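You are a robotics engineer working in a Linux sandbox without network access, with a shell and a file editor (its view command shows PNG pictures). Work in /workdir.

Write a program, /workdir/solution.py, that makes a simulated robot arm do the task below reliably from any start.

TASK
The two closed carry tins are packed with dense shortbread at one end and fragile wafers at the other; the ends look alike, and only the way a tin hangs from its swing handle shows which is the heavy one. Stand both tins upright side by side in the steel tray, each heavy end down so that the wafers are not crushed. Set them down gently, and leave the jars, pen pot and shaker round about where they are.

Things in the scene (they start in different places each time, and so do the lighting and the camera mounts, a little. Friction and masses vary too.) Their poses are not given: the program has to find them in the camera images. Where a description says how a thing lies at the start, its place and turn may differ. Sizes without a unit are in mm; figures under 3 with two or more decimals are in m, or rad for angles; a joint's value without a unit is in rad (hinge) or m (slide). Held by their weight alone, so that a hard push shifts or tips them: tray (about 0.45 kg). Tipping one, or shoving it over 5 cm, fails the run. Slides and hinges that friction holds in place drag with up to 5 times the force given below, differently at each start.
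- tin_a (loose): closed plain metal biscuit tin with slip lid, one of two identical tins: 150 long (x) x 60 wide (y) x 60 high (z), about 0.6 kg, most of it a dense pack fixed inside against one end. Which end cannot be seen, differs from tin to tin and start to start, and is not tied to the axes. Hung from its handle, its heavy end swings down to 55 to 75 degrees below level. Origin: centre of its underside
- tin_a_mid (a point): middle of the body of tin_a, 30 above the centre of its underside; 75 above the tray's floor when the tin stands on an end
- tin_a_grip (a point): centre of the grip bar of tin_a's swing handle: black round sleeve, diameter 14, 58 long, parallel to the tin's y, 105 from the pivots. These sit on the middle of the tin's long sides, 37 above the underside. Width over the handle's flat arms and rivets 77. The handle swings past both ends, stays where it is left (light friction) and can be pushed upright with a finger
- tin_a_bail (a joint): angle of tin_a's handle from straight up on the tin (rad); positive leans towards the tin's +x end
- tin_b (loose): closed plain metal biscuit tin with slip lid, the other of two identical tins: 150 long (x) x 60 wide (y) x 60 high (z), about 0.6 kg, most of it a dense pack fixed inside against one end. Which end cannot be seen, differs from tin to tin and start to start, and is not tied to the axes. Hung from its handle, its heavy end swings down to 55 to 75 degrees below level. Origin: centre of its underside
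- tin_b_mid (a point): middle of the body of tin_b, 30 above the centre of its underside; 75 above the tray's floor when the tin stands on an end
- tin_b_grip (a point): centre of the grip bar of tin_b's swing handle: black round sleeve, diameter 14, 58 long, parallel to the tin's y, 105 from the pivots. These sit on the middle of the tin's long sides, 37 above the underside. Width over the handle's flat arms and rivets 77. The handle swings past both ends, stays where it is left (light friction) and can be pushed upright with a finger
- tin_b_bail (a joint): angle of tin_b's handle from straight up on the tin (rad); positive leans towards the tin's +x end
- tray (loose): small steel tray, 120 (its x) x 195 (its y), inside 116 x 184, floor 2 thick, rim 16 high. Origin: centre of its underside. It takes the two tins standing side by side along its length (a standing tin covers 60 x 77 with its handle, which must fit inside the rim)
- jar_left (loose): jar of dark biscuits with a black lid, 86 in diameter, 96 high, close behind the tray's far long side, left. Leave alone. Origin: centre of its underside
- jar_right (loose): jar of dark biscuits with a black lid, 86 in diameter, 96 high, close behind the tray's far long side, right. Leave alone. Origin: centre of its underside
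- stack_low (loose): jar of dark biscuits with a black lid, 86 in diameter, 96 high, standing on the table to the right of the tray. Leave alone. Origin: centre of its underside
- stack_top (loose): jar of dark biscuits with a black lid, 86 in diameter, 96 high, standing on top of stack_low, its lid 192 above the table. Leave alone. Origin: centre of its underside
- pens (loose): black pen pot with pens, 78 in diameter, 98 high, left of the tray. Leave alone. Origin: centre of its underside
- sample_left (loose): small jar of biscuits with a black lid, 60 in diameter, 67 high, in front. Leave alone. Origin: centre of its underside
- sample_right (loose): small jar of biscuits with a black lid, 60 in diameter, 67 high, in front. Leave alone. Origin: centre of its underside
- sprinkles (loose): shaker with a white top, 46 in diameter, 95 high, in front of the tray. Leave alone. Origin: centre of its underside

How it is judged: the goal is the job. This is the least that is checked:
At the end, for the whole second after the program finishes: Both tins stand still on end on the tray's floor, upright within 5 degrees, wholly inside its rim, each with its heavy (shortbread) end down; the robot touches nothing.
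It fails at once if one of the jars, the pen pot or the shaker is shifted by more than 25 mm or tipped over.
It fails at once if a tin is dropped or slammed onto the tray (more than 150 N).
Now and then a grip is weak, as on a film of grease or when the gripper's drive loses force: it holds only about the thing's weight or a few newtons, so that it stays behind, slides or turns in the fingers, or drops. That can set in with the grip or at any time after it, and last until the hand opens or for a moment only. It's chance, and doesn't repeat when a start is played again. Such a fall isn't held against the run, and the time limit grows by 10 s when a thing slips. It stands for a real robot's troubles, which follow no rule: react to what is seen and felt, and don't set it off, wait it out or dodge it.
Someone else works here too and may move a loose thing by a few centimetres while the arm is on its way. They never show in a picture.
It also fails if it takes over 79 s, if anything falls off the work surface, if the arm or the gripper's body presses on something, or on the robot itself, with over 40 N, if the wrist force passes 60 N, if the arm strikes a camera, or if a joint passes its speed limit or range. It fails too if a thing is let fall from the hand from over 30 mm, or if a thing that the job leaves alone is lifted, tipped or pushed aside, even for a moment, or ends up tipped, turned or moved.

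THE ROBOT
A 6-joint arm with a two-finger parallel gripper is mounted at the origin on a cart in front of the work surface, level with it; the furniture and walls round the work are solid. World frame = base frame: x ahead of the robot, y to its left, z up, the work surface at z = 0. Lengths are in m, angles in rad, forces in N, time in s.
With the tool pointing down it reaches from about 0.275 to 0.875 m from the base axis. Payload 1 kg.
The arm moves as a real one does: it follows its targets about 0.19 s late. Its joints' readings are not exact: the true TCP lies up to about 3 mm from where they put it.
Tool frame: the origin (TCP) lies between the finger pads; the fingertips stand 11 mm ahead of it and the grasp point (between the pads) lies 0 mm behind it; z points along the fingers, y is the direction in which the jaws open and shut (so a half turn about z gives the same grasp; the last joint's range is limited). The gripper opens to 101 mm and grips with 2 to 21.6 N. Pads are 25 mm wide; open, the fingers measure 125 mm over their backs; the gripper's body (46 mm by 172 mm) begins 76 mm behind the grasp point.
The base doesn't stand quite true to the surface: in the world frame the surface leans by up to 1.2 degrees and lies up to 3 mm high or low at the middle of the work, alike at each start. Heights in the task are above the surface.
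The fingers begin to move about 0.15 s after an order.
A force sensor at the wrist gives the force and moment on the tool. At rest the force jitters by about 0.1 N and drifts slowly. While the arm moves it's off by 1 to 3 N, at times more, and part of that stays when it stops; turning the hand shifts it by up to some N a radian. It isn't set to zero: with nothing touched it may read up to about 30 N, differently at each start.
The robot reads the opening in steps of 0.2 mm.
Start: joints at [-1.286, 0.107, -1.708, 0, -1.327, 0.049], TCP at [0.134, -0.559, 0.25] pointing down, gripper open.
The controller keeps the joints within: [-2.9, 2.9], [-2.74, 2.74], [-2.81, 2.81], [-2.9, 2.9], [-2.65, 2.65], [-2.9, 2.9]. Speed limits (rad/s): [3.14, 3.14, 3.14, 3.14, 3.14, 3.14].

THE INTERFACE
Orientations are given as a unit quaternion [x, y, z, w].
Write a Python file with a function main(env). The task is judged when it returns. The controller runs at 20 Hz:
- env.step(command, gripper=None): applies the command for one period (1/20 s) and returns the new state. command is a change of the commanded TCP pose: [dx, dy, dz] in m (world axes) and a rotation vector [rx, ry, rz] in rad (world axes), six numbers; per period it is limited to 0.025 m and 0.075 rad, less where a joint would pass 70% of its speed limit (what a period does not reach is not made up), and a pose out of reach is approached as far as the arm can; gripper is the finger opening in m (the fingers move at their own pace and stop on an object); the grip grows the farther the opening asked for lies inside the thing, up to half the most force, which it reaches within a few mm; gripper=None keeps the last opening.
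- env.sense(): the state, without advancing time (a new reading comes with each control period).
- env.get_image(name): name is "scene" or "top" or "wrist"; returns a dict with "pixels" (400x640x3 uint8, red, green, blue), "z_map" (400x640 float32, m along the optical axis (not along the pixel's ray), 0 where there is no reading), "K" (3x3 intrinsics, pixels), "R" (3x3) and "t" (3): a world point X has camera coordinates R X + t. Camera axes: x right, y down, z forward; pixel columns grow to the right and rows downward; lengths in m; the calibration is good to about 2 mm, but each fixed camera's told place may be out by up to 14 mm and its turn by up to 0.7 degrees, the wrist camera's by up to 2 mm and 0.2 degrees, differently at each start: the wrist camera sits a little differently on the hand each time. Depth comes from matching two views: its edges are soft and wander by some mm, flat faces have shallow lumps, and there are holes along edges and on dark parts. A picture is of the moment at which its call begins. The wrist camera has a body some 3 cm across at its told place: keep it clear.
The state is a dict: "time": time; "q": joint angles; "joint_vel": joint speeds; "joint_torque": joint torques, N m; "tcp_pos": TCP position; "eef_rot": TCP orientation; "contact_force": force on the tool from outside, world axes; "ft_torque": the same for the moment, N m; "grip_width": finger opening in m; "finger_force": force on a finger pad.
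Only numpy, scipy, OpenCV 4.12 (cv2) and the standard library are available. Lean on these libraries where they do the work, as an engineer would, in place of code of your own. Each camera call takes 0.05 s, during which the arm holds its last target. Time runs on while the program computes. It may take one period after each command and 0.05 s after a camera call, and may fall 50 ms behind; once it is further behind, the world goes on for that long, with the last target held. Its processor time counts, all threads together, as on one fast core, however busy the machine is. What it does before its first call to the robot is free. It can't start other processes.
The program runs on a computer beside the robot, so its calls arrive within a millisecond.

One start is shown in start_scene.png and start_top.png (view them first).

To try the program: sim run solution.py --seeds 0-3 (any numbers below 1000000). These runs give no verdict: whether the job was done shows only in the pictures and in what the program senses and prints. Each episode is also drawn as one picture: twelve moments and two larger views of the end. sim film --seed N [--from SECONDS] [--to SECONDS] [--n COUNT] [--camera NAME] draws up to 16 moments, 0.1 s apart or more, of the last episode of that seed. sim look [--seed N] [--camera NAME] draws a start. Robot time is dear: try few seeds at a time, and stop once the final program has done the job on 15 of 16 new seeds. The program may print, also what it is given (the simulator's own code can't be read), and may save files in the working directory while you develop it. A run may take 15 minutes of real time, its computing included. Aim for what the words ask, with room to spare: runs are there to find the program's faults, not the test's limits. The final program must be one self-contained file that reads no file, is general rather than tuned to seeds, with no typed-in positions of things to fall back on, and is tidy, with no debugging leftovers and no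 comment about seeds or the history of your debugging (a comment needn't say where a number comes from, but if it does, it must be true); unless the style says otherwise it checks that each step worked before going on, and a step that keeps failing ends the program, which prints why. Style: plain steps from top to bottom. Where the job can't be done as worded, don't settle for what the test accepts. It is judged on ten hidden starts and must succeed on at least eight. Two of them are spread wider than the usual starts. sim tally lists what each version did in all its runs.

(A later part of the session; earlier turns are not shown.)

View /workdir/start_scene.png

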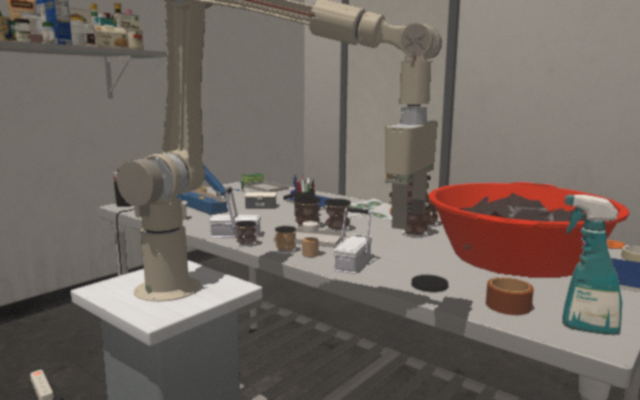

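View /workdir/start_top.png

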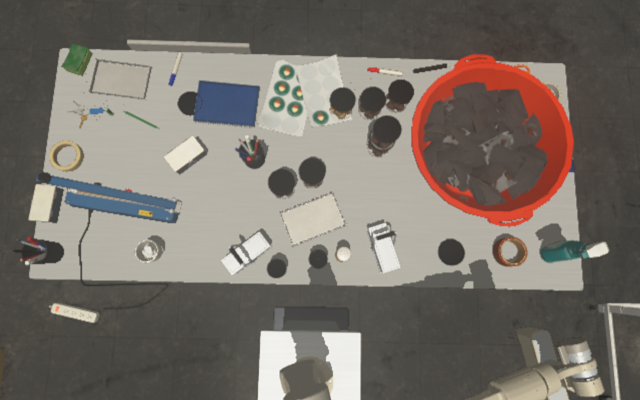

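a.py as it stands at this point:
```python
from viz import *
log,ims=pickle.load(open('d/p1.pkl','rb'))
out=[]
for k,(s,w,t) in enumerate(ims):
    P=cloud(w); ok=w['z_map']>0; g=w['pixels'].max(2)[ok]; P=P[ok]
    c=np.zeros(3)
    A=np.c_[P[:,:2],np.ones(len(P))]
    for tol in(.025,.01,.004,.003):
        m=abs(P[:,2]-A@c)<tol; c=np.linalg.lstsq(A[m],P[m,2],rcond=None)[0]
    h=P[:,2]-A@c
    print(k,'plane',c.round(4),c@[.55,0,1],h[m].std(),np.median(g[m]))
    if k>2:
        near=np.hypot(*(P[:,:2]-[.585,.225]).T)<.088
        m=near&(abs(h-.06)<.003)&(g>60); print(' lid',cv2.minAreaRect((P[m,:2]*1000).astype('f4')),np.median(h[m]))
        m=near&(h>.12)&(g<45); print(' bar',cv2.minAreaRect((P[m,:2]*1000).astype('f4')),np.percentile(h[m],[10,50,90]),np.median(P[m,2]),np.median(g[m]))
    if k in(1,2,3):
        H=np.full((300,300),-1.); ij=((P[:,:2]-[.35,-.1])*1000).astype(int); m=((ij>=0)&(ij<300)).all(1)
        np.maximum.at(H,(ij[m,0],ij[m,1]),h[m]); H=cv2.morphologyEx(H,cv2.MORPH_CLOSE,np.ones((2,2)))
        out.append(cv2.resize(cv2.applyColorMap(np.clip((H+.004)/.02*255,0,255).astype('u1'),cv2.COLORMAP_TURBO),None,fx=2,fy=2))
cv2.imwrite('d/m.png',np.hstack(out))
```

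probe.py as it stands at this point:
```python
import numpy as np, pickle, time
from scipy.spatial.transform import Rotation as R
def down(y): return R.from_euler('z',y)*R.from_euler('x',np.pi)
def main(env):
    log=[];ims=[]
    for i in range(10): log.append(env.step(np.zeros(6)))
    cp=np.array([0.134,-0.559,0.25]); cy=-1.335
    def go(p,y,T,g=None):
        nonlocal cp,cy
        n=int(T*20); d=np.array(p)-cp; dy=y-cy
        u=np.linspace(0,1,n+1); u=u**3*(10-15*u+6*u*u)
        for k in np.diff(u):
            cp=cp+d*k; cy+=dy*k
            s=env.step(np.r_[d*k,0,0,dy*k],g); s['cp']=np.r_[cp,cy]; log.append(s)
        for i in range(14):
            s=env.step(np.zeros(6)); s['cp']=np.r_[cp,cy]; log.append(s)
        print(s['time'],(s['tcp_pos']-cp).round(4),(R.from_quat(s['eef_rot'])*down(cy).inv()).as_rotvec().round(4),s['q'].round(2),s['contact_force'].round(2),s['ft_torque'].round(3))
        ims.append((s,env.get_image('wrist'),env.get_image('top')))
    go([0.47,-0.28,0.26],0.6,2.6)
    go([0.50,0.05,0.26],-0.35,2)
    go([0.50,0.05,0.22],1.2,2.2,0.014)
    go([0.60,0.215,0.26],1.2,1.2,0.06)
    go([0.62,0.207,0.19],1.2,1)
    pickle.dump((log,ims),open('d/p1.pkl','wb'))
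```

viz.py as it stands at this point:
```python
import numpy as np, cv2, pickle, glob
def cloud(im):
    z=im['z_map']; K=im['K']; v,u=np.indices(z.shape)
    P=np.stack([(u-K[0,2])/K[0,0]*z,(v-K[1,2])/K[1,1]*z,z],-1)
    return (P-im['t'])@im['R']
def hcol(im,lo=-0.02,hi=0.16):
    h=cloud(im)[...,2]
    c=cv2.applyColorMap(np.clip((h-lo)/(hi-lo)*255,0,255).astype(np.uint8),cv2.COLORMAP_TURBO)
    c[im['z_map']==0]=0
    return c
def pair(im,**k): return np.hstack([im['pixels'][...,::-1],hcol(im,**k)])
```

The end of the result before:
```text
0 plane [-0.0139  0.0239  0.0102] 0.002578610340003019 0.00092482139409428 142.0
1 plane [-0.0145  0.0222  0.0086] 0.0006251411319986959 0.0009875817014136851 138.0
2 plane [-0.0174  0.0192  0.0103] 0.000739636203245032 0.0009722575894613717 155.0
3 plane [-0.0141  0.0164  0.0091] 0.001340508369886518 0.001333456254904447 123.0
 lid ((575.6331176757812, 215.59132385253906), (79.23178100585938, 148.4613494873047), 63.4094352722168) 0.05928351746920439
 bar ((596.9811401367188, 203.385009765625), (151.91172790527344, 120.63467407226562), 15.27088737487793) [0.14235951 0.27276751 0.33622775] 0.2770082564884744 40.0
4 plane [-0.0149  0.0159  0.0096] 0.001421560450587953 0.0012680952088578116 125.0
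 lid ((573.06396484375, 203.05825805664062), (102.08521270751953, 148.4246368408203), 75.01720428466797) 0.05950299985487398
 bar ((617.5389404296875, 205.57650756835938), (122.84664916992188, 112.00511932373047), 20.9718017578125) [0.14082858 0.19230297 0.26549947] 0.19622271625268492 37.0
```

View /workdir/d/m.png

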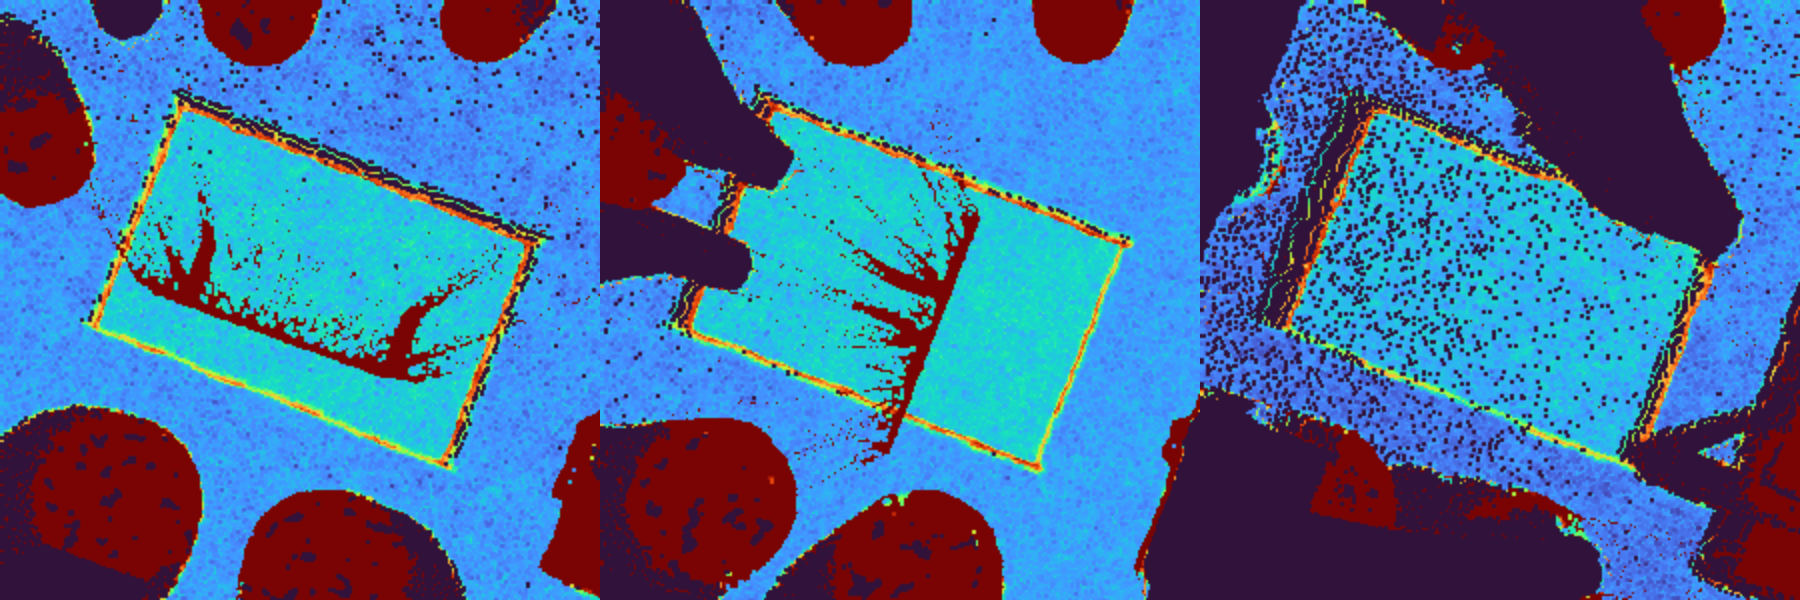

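```bash
cd /workdir; cat > core.py <<'E'
"""Stand two carry tins on their heavy ends in the tray.

Each tin is lifted by its handle, so that its heavy end swings down, is lowered
until the low edge of that end meets the tray, and is rolled upright over it.
All poses are in the table frame (z = 0 on the surface); units are m, rad, N, s.
"""
from collections import namedtuple

import cv2
import numpy as np
from scipy.optimize import least_squares
from scipy.spatial.transform import Rotation

DT = 0.05
UP = np.array([0.0, 0.0, 1.0])
START_TCP = (0.134, -0.559, 0.25)
REACH = (0.29, 0.85)
WRIST_RANGE = 2.75

TIN_LENGTH, TIN_WIDTH = 0.150, 0.060
PIVOT_HEIGHT = 0.037          # pivots above the tin's underside
HANDLE = 0.105                # pivots to grip bar
BAR_RADIUS = 0.007
RIM = np.array([0.118, 0.187])  # tray size along the middle of its rim
SLOT_Y = 0.0435               # standing tins from the middle of the tray
EDGE_LOSS = 0.001             # soft depth edges make a face look smaller

TRAVEL_Z = 0.27               # empty hand: above everything round the tray
CELL = 0.004                  # height maps cover what the arm can reach
MAP_CORNER = np.array([0.1, -0.8])
MAP_SHAPE = (220, 400)

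View = namedtuple("View", "points dark")
Tray = namedtuple("Tray", "centre yaw")
Face = namedtuple("Face", "origin axes low high")
Tin = namedtuple("Tin", "mid length_axis hinge pivot bar")
Hang = namedtuple("Hang", "pivot edge forward pitch roll")


class Retry(Exception):
    """A step did not work, but the tin can be tried again."""


class GiveUp(Exception):
    """The job cannot go on."""


def unit(v):
    return v / np.linalg.norm(v)


def heading(yaw):
    return np.array([np.cos(yaw), np.sin(yaw), 0.0])


def yaw_of(v):
    return np.arctan2(v[1], v[0])


def level_axes(yaw):
    return Rotation.from_euler("z", yaw).as_matrix()


def wrap(angle, period=2 * np.pi):
    return (angle + period / 2) % period - period / 2


# ---------------------------------------------------------------- the arm

def neutral_yaw(pos):
    """Hand yaw at pos with the last joint in the middle of its range."""
    return yaw_of(pos) + 0.055


def easy_yaw(pos, yaw):
    """Of yaw and its half turn, the one nearer the middle of the wrist's range."""
    return neutral_yaw(pos) + wrap(yaw - neutral_yaw(pos), np.pi)


def hand_rotation(yaw, tilt):
    return Rotation.from_euler("xz", [np.pi + tilt, yaw])


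class Arm:
    """Moves the hand. A pose is (x, y, z, yaw, tilt about the tool's x)."""

    def __init__(self, env):
        self.env = env
        self.state = env.sense()
        self.frame, self.origin = np.eye(3), np.zeros(3)
        self.pose = np.r_[START_TCP, yaw_of(self.axes[:, 0]), 0.0]
        self.target = np.array(START_TCP), hand_rotation(*self.pose[3:])
        self.holding = False

    @property
    def pos(self):
        return (self.state["tcp_pos"] - self.origin) @ self.frame

    @property
    def axes(self):
        return self.frame.T @ Rotation.from_quat(self.state["eef_rot"]).as_matrix()

    @property
    def force(self):
        return self.state["contact_force"] @ self.frame

    def step(self, pose, gripper=None):
        pos = self.frame @ pose[:3] + self.origin
        rot = Rotation.from_matrix(self.frame) * hand_rotation(*pose[3:])
        command = np.r_[pos - self.target[0], (rot * self.target[1].inv()).as_rotvec()]
        self.state = self.env.step(command, gripper)
        self.pose, self.target = np.array(pose), (pos, rot)
        if self.holding and self.state["grip_width"] < BAR_RADIUS:
            self.holding = False
            raise Retry("the handle slipped out of the fingers")

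    def follow(self, poses, speed=0.45, least=0.5, gripper=None, until=None):
        """Run smoothly through poses; True if stopped early by until()."""
        path = np.vstack([self.pose, poses])
        change = np.diff(path, axis=0)
        swing = np.diff(np.arctan2(path[:, 1], path[:, 0]))
        cost = np.max([np.linalg.norm(change[:, :3], axis=1) / speed,
                       np.linalg.norm(change[:, 3:], axis=1) / 1.4,
                       np.abs(change[:, 3] - swing) / 1.8], axis=0)
        clock = np.r_[0, np.cumsum(cost + 1e-9)]
        count = int(np.ceil(max(clock[-1] * np.pi / 2, least) / DT))
        for k in range(1, count + 1):
            now = clock[-1] * (1 - np.cos(np.pi * k / count)) / 2
            self.step(np.array([np.interp(now, clock, c) for c in path.T]), gripper)
            if until is not None and until():
                return True
        return False

    def move(self, pos, yaw=None, tilt=0.0, **how):
        return self.follow([np.r_[pos, self.pose[3] if yaw is None else yaw, tilt]], **how)

    def wait(self, seconds, gripper=None):
        """Hold still and return the mean force meanwhile."""
        forces = []
        for _ in range(round(seconds / DT)):
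            self.step(self.pose, gripper)
            forces.append(self.force)
        return np.mean(forces, axis=0)

    def settle(self):
        self.wait(0.15)
        for _ in range(14):
            if np.abs(self.state["joint_vel"]).max() < 0.012:
                break
            self.step(self.pose)

    def grip(self, opening):
        """Order an opening and return the one at which the fingers stop."""
        self.wait(0.3, opening)
        for _ in range(20):
            before = self.state["grip_width"]
            self.step(self.pose)
            if abs(self.state["grip_width"] - before) < 0.0005:
                break
        return self.state["grip_width"]

    def look(self):
        """What the wrist camera sees, without the hand itself."""
        self.state = self.env.sense()
        points, shade = point_cloud(self.env.get_image("wrist"))
        points = (points - np.float32(self.origin)) @ np.float32(self.frame)
        x, y, z = ((points - np.float32(self.pos)) @ np.float32(self.axes)).T
        keep = (z > 0.018) | (np.abs(x) > 0.045) | (np.abs(y) > 0.11)
        keep &= points[:, 2] > -0.05
        return make_view(points[keep], shade[keep])


# ---------------------------------------------------------------- seeing

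def point_cloud(image):
    """World points and their brightness, less those smeared across depth edges."""
    z, K = image["z_map"], image["K"]
    box = np.ones((3, 3), np.uint8)
    jump = cv2.dilate(z, box) - cv2.erode(np.where(z > 0, z, np.float32(9)), box)
    good = (z > 0) & (jump < 0.04 * z)
    v, u = np.nonzero(good)
    rays = np.float32([(u - K[0, 2]) / K[0, 0], (v - K[1, 2]) / K[1, 1], np.ones(len(u))])
    points = ((rays * z[good]).T - np.float32(image["t"])) @ np.float32(image["R"])
    return points, cv2.cvtColor(image["pixels"], cv2.COLOR_RGB2GRAY)[good]


def make_view(points, shade):
    return View(points, shade < 0.36 * np.percentile(shade[::20], 75))


def fit_plane(points, tolerance, steepest):
    """Point on and upward normal of the plane that most of the points lie in."""
    rng = np.random.default_rng(0)
    points = np.float64(points[::len(points) // 3000 + 1])
    a, b, c = points[rng.integers(len(points), size=(3, 80))]
    normals = np.cross(b - a, c - a)
    normals /= np.linalg.norm(normals, axis=1, keepdims=True) + 1e-15
    votes = (np.abs(points @ normals.T - (a * normals).sum(1)) < tolerance).sum(0)
    best = np.argmax(votes * (np.abs(normals[:, 2]) > np.cos(steepest)))
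    origin, normal = a[best], normals[best]
    for _ in range(3):
        near = points[np.abs((points - origin) @ normal) < tolerance]
        origin = near.mean(0)
        normal = np.linalg.eigh((near - origin).T @ (near - origin))[1][:, 0]
    return origin, normal if normal[2] > 0 else -normal


def fit_table(points, tolerance):
    """Axes and origin of the table frame."""
    near = (np.abs(points[:, 2]) < 0.045) & (points[:, 0] > REACH[0])
    on_table, normal = fit_plane(points[near], tolerance, 0.1)
    frame = Rotation.from_rotvec(np.cross(UP, normal)).as_matrix()
    return frame, normal * (on_table @ normal)


def cells(xy):
    index = np.rint((xy[..., :2] - MAP_CORNER) / CELL).astype(int)
    return (np.clip(index[..., 0], 0, MAP_SHAPE[0] - 1),
            np.clip(index[..., 1], 0, MAP_SHAPE[1] - 1))


MAP_XY = np.moveaxis(np.indices(MAP_SHAPE), 0, -1) * CELL + MAP_CORNER


def disc(centre, radius):
    return np.linalg.norm(MAP_XY - centre[:2], axis=2) < radius


def height_map(points):
    """Highest point in each cell; -1 where nothing was seen."""
    heights = np.full(MAP_SHAPE[0] * MAP_SHAPE[1], -1, np.float32)
    np.maximum.at(heights, np.ravel_multi_index(cells(points), MAP_SHAPE),
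                  np.float32(points[:, 2]))
    return heights.reshape(MAP_SHAPE)


def box_distance(xy, centre, yaw, size):
    """How far outside (+) or inside (-) a rectangle each point lies."""
    local = np.abs((xy[..., :2] - centre[:2]) @ level_axes(yaw)[:2, :2])
    return np.maximum(local[..., 0] - size[0] / 2, local[..., 1] - size[1] / 2)


def solid(distance):
    inside, around = distance < 0, (distance > 0.003) & (distance < 0.016)
    return (inside / inside.sum() - around / around.sum()) / 2


def outline(distance):
    on = np.exp(-(distance / 0.004) ** 2)
    beside = (distance < 0.014) & (np.abs(distance) > 0.007)
    return on / on.sum() - beside / beside.sum()


def match_rectangle(evidence, size, pattern, allowed):
    """Score, centre and yaw of the rectangle that suits a map best."""
    half = int((np.hypot(*size) / 2 + 0.02) / CELL)
    grid = (np.moveaxis(np.indices((2 * half + 1,) * 2), 0, -1) - half) * CELL
    col, row, cols, rows = cv2.boundingRect(np.uint8(allowed))
    part = np.pad(np.float32(evidence), half)[row:row + rows + 2 * half, col:col + cols + 2 * half]
    mask = np.uint8(allowed[row:row + rows, col:col + cols])
    found = []
    for yaw in np.radians(np.arange(0, 90 if size[0] == size[1] else 180, 4)):
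        template = np.float32(pattern(box_distance(grid, np.zeros(2), yaw, size)))
        _, score, _, (j, i) = cv2.minMaxLoc(cv2.matchTemplate(part, template, cv2.TM_CCORR), mask)
        found.append((score, np.r_[MAP_XY[row + i, col + j], 0.0], yaw))
    return max(found, key=lambda f: f[0])


def face_evidence(view, low, high):
    """+1 where something light is seen between two heights, -1 where it is lower."""
    z = view.points[:, 2]
    everything = height_map(view.points[z < high])
    light = height_map(view.points[(z > low) & (z < high) & ~view.dark])
    return np.select([light > 0, everything > -1], [1.0, -1.0], -0.3)


def fit_face(points, centre, yaw, size, turn=True):
    """Plane and edges of a tin's upward face, roughly at centre and yaw."""
    distance = box_distance(points, centre, yaw, size)
    if (distance < 0).sum() < 300:
        return None
    origin, normal = fit_plane(points[distance < 0], 0.002, 0.9)
    points = points[distance < 0.015] - origin
    points = points[np.abs(points @ normal) < 0.0025]
    along = unit(np.cross(heading(yaw + np.pi / 2), normal))
    for _ in range(3 if turn else 1):
        axes = np.c_[along, np.cross(normal, along), normal]
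        x, y, _ = (points @ axes).T
        ends, sides = strip_extents(y, x), strip_extents(x, y)
        if min(len(ends), len(sides)) < 3:
            return None
        i, j = np.triu_indices(len(sides), len(sides) // 3)
        slope = np.median((sides[j, 1:] - sides[i, 1:]) / (sides[j, :1] - sides[i, :1]))
        along = unit(along + slope * axes[:, 1])
    low = np.array([np.percentile(e[:, 1], 35) for e in (ends, sides)]) - EDGE_LOSS
    high = np.array([np.percentile(e[:, 2], 65) for e in (ends, sides)]) + EDGE_LOSS
    return Face(origin, axes, low, high)


def strip_extents(across, along):
    """Cut points into strips; a row (place, start, end) for each well filled one."""
    strip = np.rint(across / 0.005)
    names, counts = np.unique(strip, return_counts=True)
    full = names[counts > max(0.4 * counts.max(initial=0), 10)]
    return np.array([[0.005 * s, *np.sort(along[strip == s])[[2, -3]]] for s in full])


def find_bar(view, pivot, hinge):
    """Centre of the black bar that swings round the hinge, and its point count."""
    side = unit(np.cross(hinge, UP))
    top = np.cross(side, hinge)
    points = view.points[view.dark & (view.points[:, 2] > 0.008)] - pivot
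    x, y, z = (points @ np.c_[side, hinge, top]).T
    ring = (np.abs(y) < 0.028) & (np.abs(np.hypot(x, z) - HANDLE) < 0.04)
    section = np.c_[x, z][ring]
    section = section[::len(section) // 600 + 1]
    if len(section) < 30:
        return None, 0
    apart = np.linalg.norm(section[:, None] - section, axis=2)
    votes = (apart < 0.009).sum(1) - 2 * ((apart > 0.013) & (apart < 0.022)).sum(1)
    votes[np.abs(np.linalg.norm(section, axis=1) - HANDLE) > 0.022] = 0
    if votes.max() < 15:
        return None, 0
    x, z = section[apart[votes.argmax()] < 0.012].mean(0)
    return pivot + x * side + (z - 0.7 * BAR_RADIUS) * top, votes.max() * ring.sum() / len(section)


def find_tin(view, allowed):
    """The lying or standing tin within the allowed cells, or None."""
    lying, standing = (TIN_LENGTH, TIN_WIDTH), (TIN_WIDTH, TIN_WIDTH)
    options = []
    for size, low, high in ((lying, 0.048, 0.095), (standing, 0.138, 0.17)):
        evidence = face_evidence(view, low, high)
        options.append((*match_rectangle(evidence, size, solid, allowed), size, low, high))
    score, centre, yaw, size, low, high = max(options, key=lambda o: o[0])
    z = view.points[:, 2]
    face = fit_face(view.points[(z > low) & (z < high)], centre, yaw, size)
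    if score < 0.4 or face is None or np.abs(face.high - face.low - size).max() > 0.012:
        return None
    along, across, normal = face.axes.T
    top = face.origin + face.axes[:, :2] @ (face.low + face.high) / 2
    if size == lying:
        pivot = top - (TIN_WIDTH - PIVOT_HEIGHT) * normal
        return Tin(top - TIN_WIDTH / 2 * normal, along, across, pivot, find_bar(view, pivot, across)[0])
    mid = top - TIN_LENGTH / 2 * normal
    hinge = max((along, across), key=lambda h: find_bar(view, mid, h)[1])
    return Tin(mid, normal, hinge, mid, find_bar(view, mid, hinge)[0])


def find_tray(view, near, radius):
    """The tray, from the ridge its rim makes in the wrist camera's depth, or None."""
    points = view.points[disc(near, radius + 0.13)[cells(view.points)]]
    heights = height_map(points)
    tall = cv2.dilate(np.uint8((heights > 0.024) & (heights < 0.05)), np.ones((3, 3))) > 0
    ground = np.median(heights[np.abs(heights) < 0.01])
    ridge = np.clip((heights - ground - 0.002) / 0.005, 0, 1) * ~tall * (heights < 0.024)
    score, centre, yaw = match_rectangle(ridge, RIM, outline, disc(near, radius))
    above = points[:, 2] - ground
    distance = box_distance(points, centre, yaw, RIM)
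    rim = points[(above > 0.006) & (above < 0.02) & (np.abs(distance) < 0.01) & ~tall[cells(points)]]
    floor = points[(distance < -0.012) & (above < 0.008), 2]
    if score < 0.25 or len(rim) < 200 or len(floor) < 200:
        return None
    x, y, yaw = least_squares(lambda p: box_distance(rim, p, p[2], RIM), [*centre[:2], yaw],
                              loss="soft_l1", f_scale=0.001, x_scale=[1, 1, 10]).x
    return Tray(np.array([x, y, np.median(floor)]), wrap(yaw, np.pi))


def survey(env):
    """From the top camera: rough places of the tins and the tray, and all points."""
    image = env.get_image("top")
    points, shade = point_cloud(image)
    frame, origin = fit_table(points, 0.005)
    points = (points - origin) @ frame
    view = make_view(points[points[:, 2] > -0.05], shade[points[:, 2] > -0.05])
    reachable = disc(np.zeros(2), REACH[1]) & ~disc(np.zeros(2), REACH[0])

    # Tins: light rectangles of their size and height, best first.
    lids, allowed, tins = face_evidence(view, 0.045, 0.075), reachable.copy(), []
    for _ in range(4):
        score, centre, yaw = match_rectangle(lids, (TIN_LENGTH, TIN_WIDTH), solid, allowed)
        allowed &= box_distance(MAP_XY, centre, yaw, (TIN_LENGTH, TIN_WIDTH)) > 0.03
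        x, y, z = ((view.points[view.dark] - centre - PIVOT_HEIGHT * UP) @ level_axes(yaw)).T
        bar = (np.abs(y) < 0.03) & (np.abs(np.hypot(x, z) - HANDLE) < 0.02) & (z > 0)
        tins.append((score + 0.2 * min(bar.sum() / 25, 1), centre, yaw))
    tins.sort(key=lambda t: -t[0])

    # Tray: a thin dark outline on level ground, best first.
    pixels = (np.dstack([MAP_XY, np.full(MAP_SHAPE, 0.01)]) @ frame.T + origin) @ image["R"].T
    pixels = (pixels + image["t"]) @ image["K"].T
    grey = np.log(np.float32(cv2.cvtColor(image["pixels"], cv2.COLOR_RGB2GRAY)) + 10)
    lines = cv2.morphologyEx(grey, cv2.MORPH_BLACKHAT, np.ones((5, 5)))
    lines = cv2.remap(lines, np.float32(pixels[..., :2] / pixels[..., 2:]), None, cv2.INTER_LINEAR)
    lines = np.clip(lines / 0.15, 0, 1) * (height_map(view.points) < 0.03)
    allowed, trays = reachable.copy(), []
    for _ in range(2):
        trays.append(match_rectangle(lines, RIM, outline, allowed))
        allowed &= ~disc(trays[-1][1], 0.08)
    return tins, trays, view.points

E
cat > a.py <<'E'
from core import *
import pickle,glob,time
cv2.setNumThreads(1)
log,ims=pickle.load(open('d/p1.pkl','rb'))
o=pickle.load(open(glob.glob('d/start*')[0],'rb'))
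class E:
    s=o['s'];im=o['top']
    def sense(self): return self.s
    def get_image(self,n): return self.im
e=E();a=Arm(e)
np.set_printoptions(precision=4,suppress=True)
t=time.process_time();tins,trays,_=survey(e);print(tins,trays,time.process_time()-t)
e.s,e.im,_=ims[1]; a.frame,a.origin=fit_table(a.look().points,.002)
for e.s,e.im,_ in ims:
    t=time.process_time();v=a.look();print('look',time.process_time()-t)
    print(find_tray(v,trays[0][1],.07),time.process_time()-t)
    for k in(0,1):print(find_tin(v,disc(tins[k][1],.08)),time.process_time()-t)
E
OPENBLAS_NUM_THREADS=1 python3 a.py
```

```text
[(1.0519163131713867, array([ 0.468, -0.28 ,  0.   ]), np.float64(2.1642082724729685)), (0.9835022807121276, array([0.592, 0.22 , 0.   ]), np.float64(2.722713633111154)), (np.float64(0.5569127798080444), array([0.712, 0.444, 0.   ]), np.float64(2.1642082724729685)), (np.float64(0.43305304646492004), array([0.54, 0.5 , 0.  ]), np.float64(1.53588974175501))] [(0.4438105821609497, array([0.5  , 0.052, 0.   ]), np.float64(2.722713633111154)), (0.39565521478652954, array([0.356, 0.652, 0.   ]), np.float64(0.06981317007977318))] 0.253074865
look 0.012080759000000052
Tray(centre=array([0.4887, 0.0539, 0.0034]), yaw=np.float64(-0.3756711330222302)) 0.049875008
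Tin(mid=array([ 0.4593, -0.2777,  0.0313]), length_axis=array([-0.5646,  0.8254, -0.0018]), hinge=array([-0.8254, -0.5646,  0.002 ]), pivot=array([ 0.4593, -0.2777,  0.0383]), bar=array([ 0.4961, -0.3313,  0.1229])) 0.09526274300000004
None 0.13301148299999999
look 0.012064678999999967
Tray(centre=array([0.4912, 0.0556, 0.0016]), yaw=np.float64(-0.37788535874852514)) 0.05019325799999996
None 0.09268223000000009
Tin(mid=array([0.5744, 0.223 , 0.0297]), length_axis=array([-0.9375,  0.3479,  0.0026]), hinge=array([-0.3479, -0.9373, -0.0223]), pivot=array([0.5743, 0.2229, 0.0367]), bar=array([0.6044, 0.2093, 0.1376])) 0.14140774699999992
look 0.011475679000000127
Tray(centre=array([0.4921, 0.0519, 0.0017]), yaw=np.float64(-0.37624722465687555)) 0.05377865100000001
None 0.09700887600000008
None 0.1394227090000002
look 0.013838730000000021
Tray(centre=array([0.4933, 0.0506, 0.0016]), yaw=np.float64(-0.38867111510412755)) 0.05265282100000013
None 0.09411229300000001
Tin(mid=array([0.5757, 0.2205, 0.0287]), length_axis=array([-0.9361,  0.3517,  0.0011]), hinge=array([-0.3517, -0.936 ,  0.0132]), pivot=array([0.5758, 0.2206, 0.0357]), bar=array([0.6072, 0.2102, 0.1368])) 0.14592913200000002
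look 0.012393048999999934
Tray(centre=array([0.4936, 0.0506, 0.0017]), yaw=np.float64(-0.3849261590842463)) 0.04708652599999996
None 0.08598661600000002
Tin(mid=array([0.5766, 0.2201, 0.0289]), length_axis=array([-0.9348,  0.3552,  0.0019]), hinge=array([-0.355 , -0.9346,  0.0232]), pivot=array([0.5766, 0.2202, 0.0359]), bar=array([0.6087, 0.2106, 0.1369])) 0.13449781300000008
```

```bash
cd /workdir; cat > t.py <<'E'
import pickle
class Rec:
    def __init__(s,e): s.e=e; s.log=[]; s.ims=[]
    def sense(s): return s.e.sense()
    def step(s,c,g=None):
        r=s.e.step(c,g); s.log.append((r,s.arm.pose.copy(),s.arm.pos)); return r
    def get_image(s,n):
        st=s.e.sense(); i=s.e.get_image(n); s.ims.append((n,st,i)); return i
def main(env):
    np.set_printoptions(precision=4,suppress=True)
    env=Rec(env); arm=env.arm=Arm(env)
    def P(m): print(m,arm.state['time'],arm.pos,arm.force-f0,arm.state['ft_torque'],arm.state['grip_width'],arm.state['finger_force'])
    tins,trays,_=survey(env)
    _,c,yaw=tins[0]; yaw=easy_yaw(c,yaw+np.pi/2)
    arm.move(c+UP*.25,yaw,gripper=.05); arm.settle()
    arm.frame,arm.origin=fit_table(arm.look().points,.002)
    tin=find_tin(arm.look(),disc(c,.08)); print(tin)
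    yaw=easy_yaw(c,yaw_of(tin.hinge))
    arm.move(tin.bar+UP*.04,yaw); arm.move(tin.bar); arm.settle(); f0=arm.wait(.2)
    arm.grip(.013); P('pinch')
    side=heading(yaw+np.pi/2); d=tin.bar-tin.pivot; a=np.arctan2(d@side,d[2])
    arm.follow([np.r_[tin.pivot+HANDLE*(np.sin(b)*side+np.cos(b)*UP),yaw,0] for b in np.linspace(a,0,12)],speed=.12)
    arm.settle(); P('up'); arm.look()
    arm.move(tin.pivot+UP*(HANDLE-.002),gripper=.02); arm.settle(); arm.look()
    arm.grip(0); P('grip')
    base=arm.pose[:3].copy()
    arm.move(base+UP*.075,speed=.06); arm.settle(); P('lift'); arm.look()
    for i in range(3): arm.wait(.2); arm.look(); P('hang')
    arm.move(base+UP*.055,speed=.06); arm.settle()
    arm.move(base+UP*.042,speed=.01); arm.settle(); P('down'); arm.look()
    pickle.dump((env.log,env.ims,arm.frame,arm.origin),open('d/p2.pkl','wb'))
E
cat core.py t.py > probe.py; sim run probe.py --seeds 0; python3 -c "
from viz import *
np.set_printoptions(precision=4,suppress=True,linewidth=200)
log,ims,_,_=pickle.load(open('d/p2.pkl','rb'))
for s,c,p in log[60::2]:print(s['time'],c[2].round(4),p[2].round(4),s['contact_force'].round(1),s['ft_torque'].round(2),round(s['grip_width'],4),round(s['finger_force'],1))
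I=[pair(i,lo=0,hi=.22) for n,s,i in ims[3:]]
cv2.imwrite('d/m.png',np.vstack([np.hstack(I[0:2]),np.hstack(I[2:4]),np.hstack(I[5:7])]))
"
```

View /workdir/d/m.png

```text
seed 0: ran (14.69 s, 0.24 s of it while the program computed)
  peaks (forces smoothed over 0.04 s; joint_speed as a share of its limit): {'wrist_N': 7.19, 'joint_speed': 0.24}
  printed:
    Tin(mid=array([ 0.4594, -0.2779,  0.0298]), length_axis=array([-0.5651,  0.825 , -0.0026]), hinge=array([-0.825 , -0.5651,  0.0085]), pivot=array([ 0.4595, -0.2779,  0.0368]), bar=array([ 0.4968, -0.3311,  0.1213]))
    pinch 4.9917 [ 0.4978 -0.332   0.1215] [ 0.6935 -0.8815  0.9742] [-0.038  -0.2426 -0.0544] 0.013568 10.798514932394028
    up 6.2417 [ 0.46   -0.2782  0.1411] [ 0.1063 -0.0639 -3.8007] [-0.0236 -0.2692 -0.0644] 0.013568 10.800247192382812
    grip 7.3417 [ 0.4599 -0.2781  0.1394] [ 0.0522 -0.0765  0.2044] [ 0.107  -0.1658 -0.0583] 0.013568 10.79973042011261
    lift 9.4917 [ 0.4597 -0.278   0.2137] [-0.1723 -0.2143 -6.3761] [ 0.0793 -0.2098 -0.0734] 0.013568 10.800110399723053
    hang 9.7417 [ 0.4597 -0.278   0.214 ] [-0.3817 -0.1249 -6.4146] [ 0.0765 -0.1704 -0.0674] 0.013568 10.799840837717056
    hang 9.9917 [ 0.4598 -0.278   0.2142] [ 0.0289 -0.0321 -6.3532] [ 0.0613 -0.2052 -0.0612] 0.013568 10.800117999315262
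    hang 10.2417 [ 0.4598 -0.278   0.2142] [ 0.1105 -0.2043 -6.1197] [ 0.079  -0.2006 -0.0504] 0.013568 10.799909681081772
    down 13.3417 [ 0.4571 -0.2758  0.176 ] [ 0.1317 -0.0463 -5.4003] [ 0.1383 -0.1862 -0.0571] 0.013568 10.80015242099762
seed 0 drawn, picture: /workdir/pics/film_3_0.png
1 run
3.4417 0.1635 0.1979 [  3.7   7.2 -13.1] [ 0.09 -0.19 -0.06] 0.05 0.0
3.5417 0.1603 0.1746 [  4.4   6.6 -16.6] [ 0.07 -0.2  -0.07] 0.05 0.0
3.6417 0.1531 0.1618 [  2.8   7.2 -15.1] [ 0.09 -0.18 -0.06] 0.05 0.0
3.7417 0.1413 0.1579 [  3.4   6.9 -13.2] [ 0.12 -0.16 -0.05] 0.05 0.0
3.8417 0.1295 0.1514 [  4.4   7.7 -12.9] [ 0.12 -0.17 -0.05] 0.05 0.0
3.9417 0.1223 0.1392 [  3.    8.3 -15.3] [ 0.13 -0.15 -0.06] 0.05 0.0
4.0417 0.1213 0.1279 [  3.5   7.7 -13.8] [ 0.15 -0.16 -0.05] 0.05 0.0
4.1417 0.1213 0.1228 [  3.4   6.9 -14.2] [ 0.12 -0.18 -0.06] 0.05 0.0
4.2417 0.1213 0.1222 [  3.6   7.5 -13.3] [ 0.11 -0.17 -0.04] 0.05 0.0
4.3417 0.1213 0.122 [  3.5   7.5 -13.9] [ 0.15 -0.17 -0.06] 0.05 0.0
4.4417 0.1213 0.1215 [  3.7   7.6 -13.8] [ 0.14 -0.18 -0.06] 0.05 0.0
4.5417 0.1213 0.1213 [  3.5   7.7 -13.8] [ 0.12 -0.17 -0.06] 0.05 0.0
4.6417 0.1213 0.1211 [  3.8   7.5 -13.7] [ 0.13 -0.17 -0.07] 0.0469 0.0
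4.7417 0.1213 0.121 [  3.4   7.5 -13.7] [ 0.11 -0.19 -0.05] 0.0346 0.0
4.8417 0.1213 0.1209 [  3.5   7.8 -13.6] [ 0.12 -0.18 -0.05] 0.0204 0.0
4.9417 0.1213 0.1211 [  4.6   6.8 -13.2] [-0.04 -0.31 -0.06] 0.014 1.1
5.0417 0.1213 0.1215 [  3.8   6.5 -13.2] [-0.02 -0.26 -0.05] 0.0136 10.8
5.1417 0.1201 0.1215 [  4.    6.7 -13.1] [-0.04 -0.31 -0.03] 0.0136 10.8
5.2417 0.1234 0.1215 [  5.2   5.6 -12.6] [-0.11 -0.41 -0.09] 0.0136 10.8
5.3417 0.1279 0.1215 [  4.4   6.4 -14.5] [-0.12 -0.34 -0.07] 0.0136 10.8
5.4417 0.1327 0.1221 [  3.2   7.3 -16.1] [-0.04 -0.3  -0.07] 0.0136 10.8
5.5417 0.1368 0.1249 [  3.5   7.5 -16.5] [-0.01 -0.25 -0.06] 0.0136 10.8
5.6417 0.1396 0.1304 [  2.4   7.3 -17.4] [-0.02 -0.2  -0.03] 0.0136 10.8
5.7417 0.1411 0.1355 [  4.    6.4 -16.2] [-0.07 -0.22 -0.03] 0.0138 10.8
5.8417 0.1416 0.1392 [  4.5   6.4 -17.6] [-0.06 -0.3  -0.07] 0.0136 10.8
5.9417 0.1417 0.141 [  4.6   7.4 -17.2] [-0.06 -0.3  -0.05] 0.0136 10.8
6.0417 0.1418 0.1411 [  3.7   7.8 -16.7] [ 0.06 -0.21 -0.07] 0.0136 10.8
6.1417 0.1418 0.1411 [  3.6   7.3 -17.5] [-0.04 -0.28 -0.08] 0.0136 10.8
6.2417 0.1418 0.1412 [  3.5   7.6 -17.6] [-0.02 -0.27 -0.06] 0.0136 10.8
6.3917 0.1417 0.1411 [  3.9   7.1 -17.5] [-0.03 -0.28 -0.05] 0.0136 10.8
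6.4917 0.1413 0.1411 [  2.2   8.1 -14.7] [ 0.17 -0.09 -0.06] 0.0167 0.0
6.5917 0.1408 0.1437 [  3.8   7.2 -13.8] [ 0.1  -0.2  -0.06] 0.0195 0.0
6.6917 0.1402 0.1426 [  3.7   7.8 -13.9] [ 0.14 -0.17 -0.05] 0.0199 0.0
6.7917 0.1398 0.1419 [  3.7   7.5 -13.6] [ 0.14 -0.17 -0.05] 0.0199 0.0
6.8917 0.1398 0.1415 [  3.6   7.3 -13. ] [ 0.14 -0.18 -0.08] 0.0199 0.0
7.0417 0.1398 0.1401 [  3.5   7.7 -13.6] [ 0.12 -0.17 -0.06] 0.0199 0.0
7.1417 0.1398 0.1397 [  3.6   7.6 -13.3] [ 0.12 -0.18 -0.07] 0.0199 0.0
7.2417 0.1398 0.1394 [  3.7   7.8 -14.1] [ 0.12 -0.18 -0.06] 0.0136 10.8
7.3417 0.1398 0.1394 [  3.6   7.5 -13.6] [ 0.11 -0.17 -0.06] 0.0136 10.8
7.4417 0.1399 0.1394 [  3.3   7.6 -13.6] [ 0.11 -0.16 -0.07] 0.0136 10.8
7.5417 0.1408 0.1394 [  3.6   8.1 -13.4] [ 0.11 -0.16 -0.07] 0.0136 10.8
7.6417 0.1426 0.1394 [  4.1   7.3 -14.1] [ 0.06 -0.26 -0.06] 0.0136 10.8
7.7417 0.1453 0.1395 [  4.1   7.6 -16.1] [ 0.   -0.36 -0.09] 0.0136 10.8
7.8417 0.1487 0.1397 [  3.8   7.8 -18.4] [ 0.03 -0.29 -0.08] 0.0136 10.8
7.9417 0.1529 0.1408 [  2.8   8.9 -19. ] [ 0.14 -0.19 -0.08] 0.0136 10.8
8.0417 0.1577 0.1448 [  2.8   8.1 -19.7] [ 0.08 -0.19 -0.05] 0.0136 10.8
8.1417 0.1629 0.1516 [  3.    7.2 -18.9] [ 0.05 -0.28 -0.07] 0.0136 10.8
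8.2417 0.1685 0.1581 [  3.6   7.6 -18.8] [-0.01 -0.26 -0.07] 0.0136 10.8
8.3417 0.1743 0.1634 [  3.3   6.9 -18.4] [ 0.03 -0.24 -0.07] 0.0136 10.8
8.4417 0.1802 0.1691 [  2.4   7.9 -19.4] [ 0.19 -0.14 -0.06] 0.0136 10.8
8.5417 0.186 0.1744 [  3.6   7.8 -20.2] [ 0.09 -0.21 -0.07] 0.0136 10.8
8.6417 0.1916 0.1805 [  3.3   6.3 -20.2] [ 0.06 -0.21 -0.06] 0.0136 10.8
8.7417 0.1968 0.1866 [  4.2   7.6 -19.9] [ 0.04 -0.25 -0.07] 0.0136 10.8
8.8417 0.2016 0.1917 [  3.2   7.6 -20.7] [ 0.02 -0.24 -0.06] 0.0136 10.8
8.9417 0.2058 0.1971 [  2.9   7.  -20.2] [ 0.04 -0.18 -0.07] 0.0136 10.8
9.0417 0.2092 0.2019 [  3.1   7.6 -19.6] [ 0.14 -0.18 -0.04] 0.0136 10.8
9.1417 0.2119 0.2055 [  3.8   7.7 -19.7] [ 0.05 -0.19 -0.06] 0.0136 10.8
9.2417 0.2137 0.209 [  3.4   7.7 -20.3] [ 0.06 -0.21 -0.07] 0.0136 10.8
9.3417 0.2146 0.2116 [  3.8   8.  -20.1] [ 0.1  -0.2  -0.06] 0.0136 10.8
9.4417 0.2148 0.213 [  3.2   7.8 -19.6] [ 0.07 -0.18 -0.07] 0.0136 10.8
9.5917 0.2148 0.2137 [  3.7   7.7 -20.2] [ 0.08 -0.2  -0.08] 0.0136 10.8
9.6917 0.2148 0.2139 [  3.7   7.9 -20.3] [ 0.07 -0.22 -0.06] 0.0136 10.8
9.8417 0.2148 0.214 [  3.6   7.4 -20.1] [ 0.09 -0.22 -0.06] 0.0136 10.8
9.9417 0.2148 0.2142 [  3.6   7.8 -20.4] [ 0.08 -0.21 -0.04] 0.0136 10.8
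10.0917 0.2148 0.2142 [  3.4   7.5 -20. ] [ 0.09 -0.19 -0.07] 0.0136 10.8
10.1917 0.2148 0.2142 [  3.8   7.9 -20. ] [ 0.1  -0.22 -0.06] 0.0136 10.8
10.3417 0.2148 0.2142 [  3.5   7.5 -20.2] [ 0.06 -0.21 -0.04] 0.0136 10.8
10.4417 0.2132 0.2142 [  3.4   7.8 -20. ] [ 0.08 -0.18 -0.05] 0.0136 10.8
10.5417 0.2089 0.2142 [  3.8   7.6 -19.5] [ 0.11 -0.16 -0.07] 0.0136 10.8
10.6417 0.2033 0.2133 [  4.1   6.3 -19.5] [ 0.06 -0.27 -0.04] 0.0136 10.8
10.7417 0.1982 0.2086 [  4.3   6.6 -19.5] [ 0.06 -0.28 -0.07] 0.0136 10.8
10.8417 0.1952 0.202 [  2.9   7.3 -21.1] [ 0.16 -0.11 -0.06] 0.0136 10.8
10.9417 0.1948 0.1965 [  3.6   7.4 -21. ] [ 0.09 -0.17 -0.06] 0.0136 10.8
11.0417 0.1948 0.1946 [  3.8   7.4 -20.1] [ 0.06 -0.23 -0.07] 0.0136 10.8
11.1417 0.1947 0.1952 [  3.    7.4 -19.8] [ 0.06 -0.22 -0.06] 0.0136 10.8
11.2417 0.1946 0.1948 [  3.4   7.9 -20.5] [ 0.11 -0.19 -0.05] 0.0136 10.8
11.3417 0.1943 0.1944 [  3.3   7.9 -20.4] [ 0.07 -0.17 -0.06] 0.0136 10.8
11.4417 0.1938 0.1943 [  3.5   7.4 -20.5] [ 0.06 -0.22 -0.05] 0.0136 10.8
11.5417 0.1933 0.194 [  3.4   7.4 -20.5] [ 0.08 -0.21 -0.06] 0.0136 10.8
11.6417 0.1926 0.1933 [  3.1   7.4 -19.5] [ 0.1  -0.17 -0.04] 0.0136 10.8
11.7417 0.1918 0.1925 [  3.7   7.3 -20.1] [ 0.07 -0.2  -0.05] 0.0136 10.8
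11.8417 0.1909 0.1919 [  3.3   7.3 -20. ] [ 0.07 -0.22 -0.07] 0.0136 10.8
11.9417 0.19 0.1912 [  3.9   8.  -19.1] [ 0.1  -0.24 -0.06] 0.0136 10.8
12.0417 0.189 0.1908 [  3.4   7.6 -18.6] [ 0.11 -0.16 -0.08] 0.0136 10.8
12.1417 0.188 0.1906 [  3.6   7.6 -17.4] [ 0.14 -0.12 -0.05] 0.0136 10.8
12.2417 0.187 0.1906 [  3.4   7.8 -15.7] [ 0.13 -0.09 -0.05] 0.0136 10.8
12.3417 0.1861 0.1905 [  3.3   7.6 -13.5] [ 0.14 -0.05 -0.05] 0.0136 10.8
12.4417 0.1851 0.1904 [  2.6   7.7 -11.3] [ 0.08 -0.04 -0.04] 0.0136 10.8
12.5417 0.1843 0.19 [ 3.6  6.7 -9.9] [-0.13 -0.1  -0.05] 0.0136 10.8
12.6417 0.1836 0.1896 [ 3.6  6.2 -7.6] [-0.24 -0.18 -0.05] 0.0136 10.8
12.7417 0.1829 0.1893 [ 3.8  5.6 -7. ] [-0.32 -0.2  -0.04] 0.0136 10.8
12.8417 0.1824 0.1885 [ 3.6  5.9 -9.1] [-0.3  -0.28 -0.05] 0.0136 10.8
12.9417 0.1821 0.1857 [  4.7   5.9 -13. ] [-0.25 -0.44 -0.06] 0.0136 10.8
13.0417 0.1818 0.181 [  4.9   6.3 -15.1] [-0.02 -0.36 -0.06] 0.0136 10.8
13.1417 0.1818 0.1771 [  3.1   7.7 -17.1] [ 0.26 -0.05 -0.07] 0.0136 10.8
13.2417 0.1818 0.1754 [  3.2   7.9 -18.5] [ 0.22 -0.13 -0.04] 0.0136 10.8
13.3417 0.1818 0.1758 [  3.6   7.7 -19.2] [ 0.14 -0.19 -0.06] 0.0136 10.8
```

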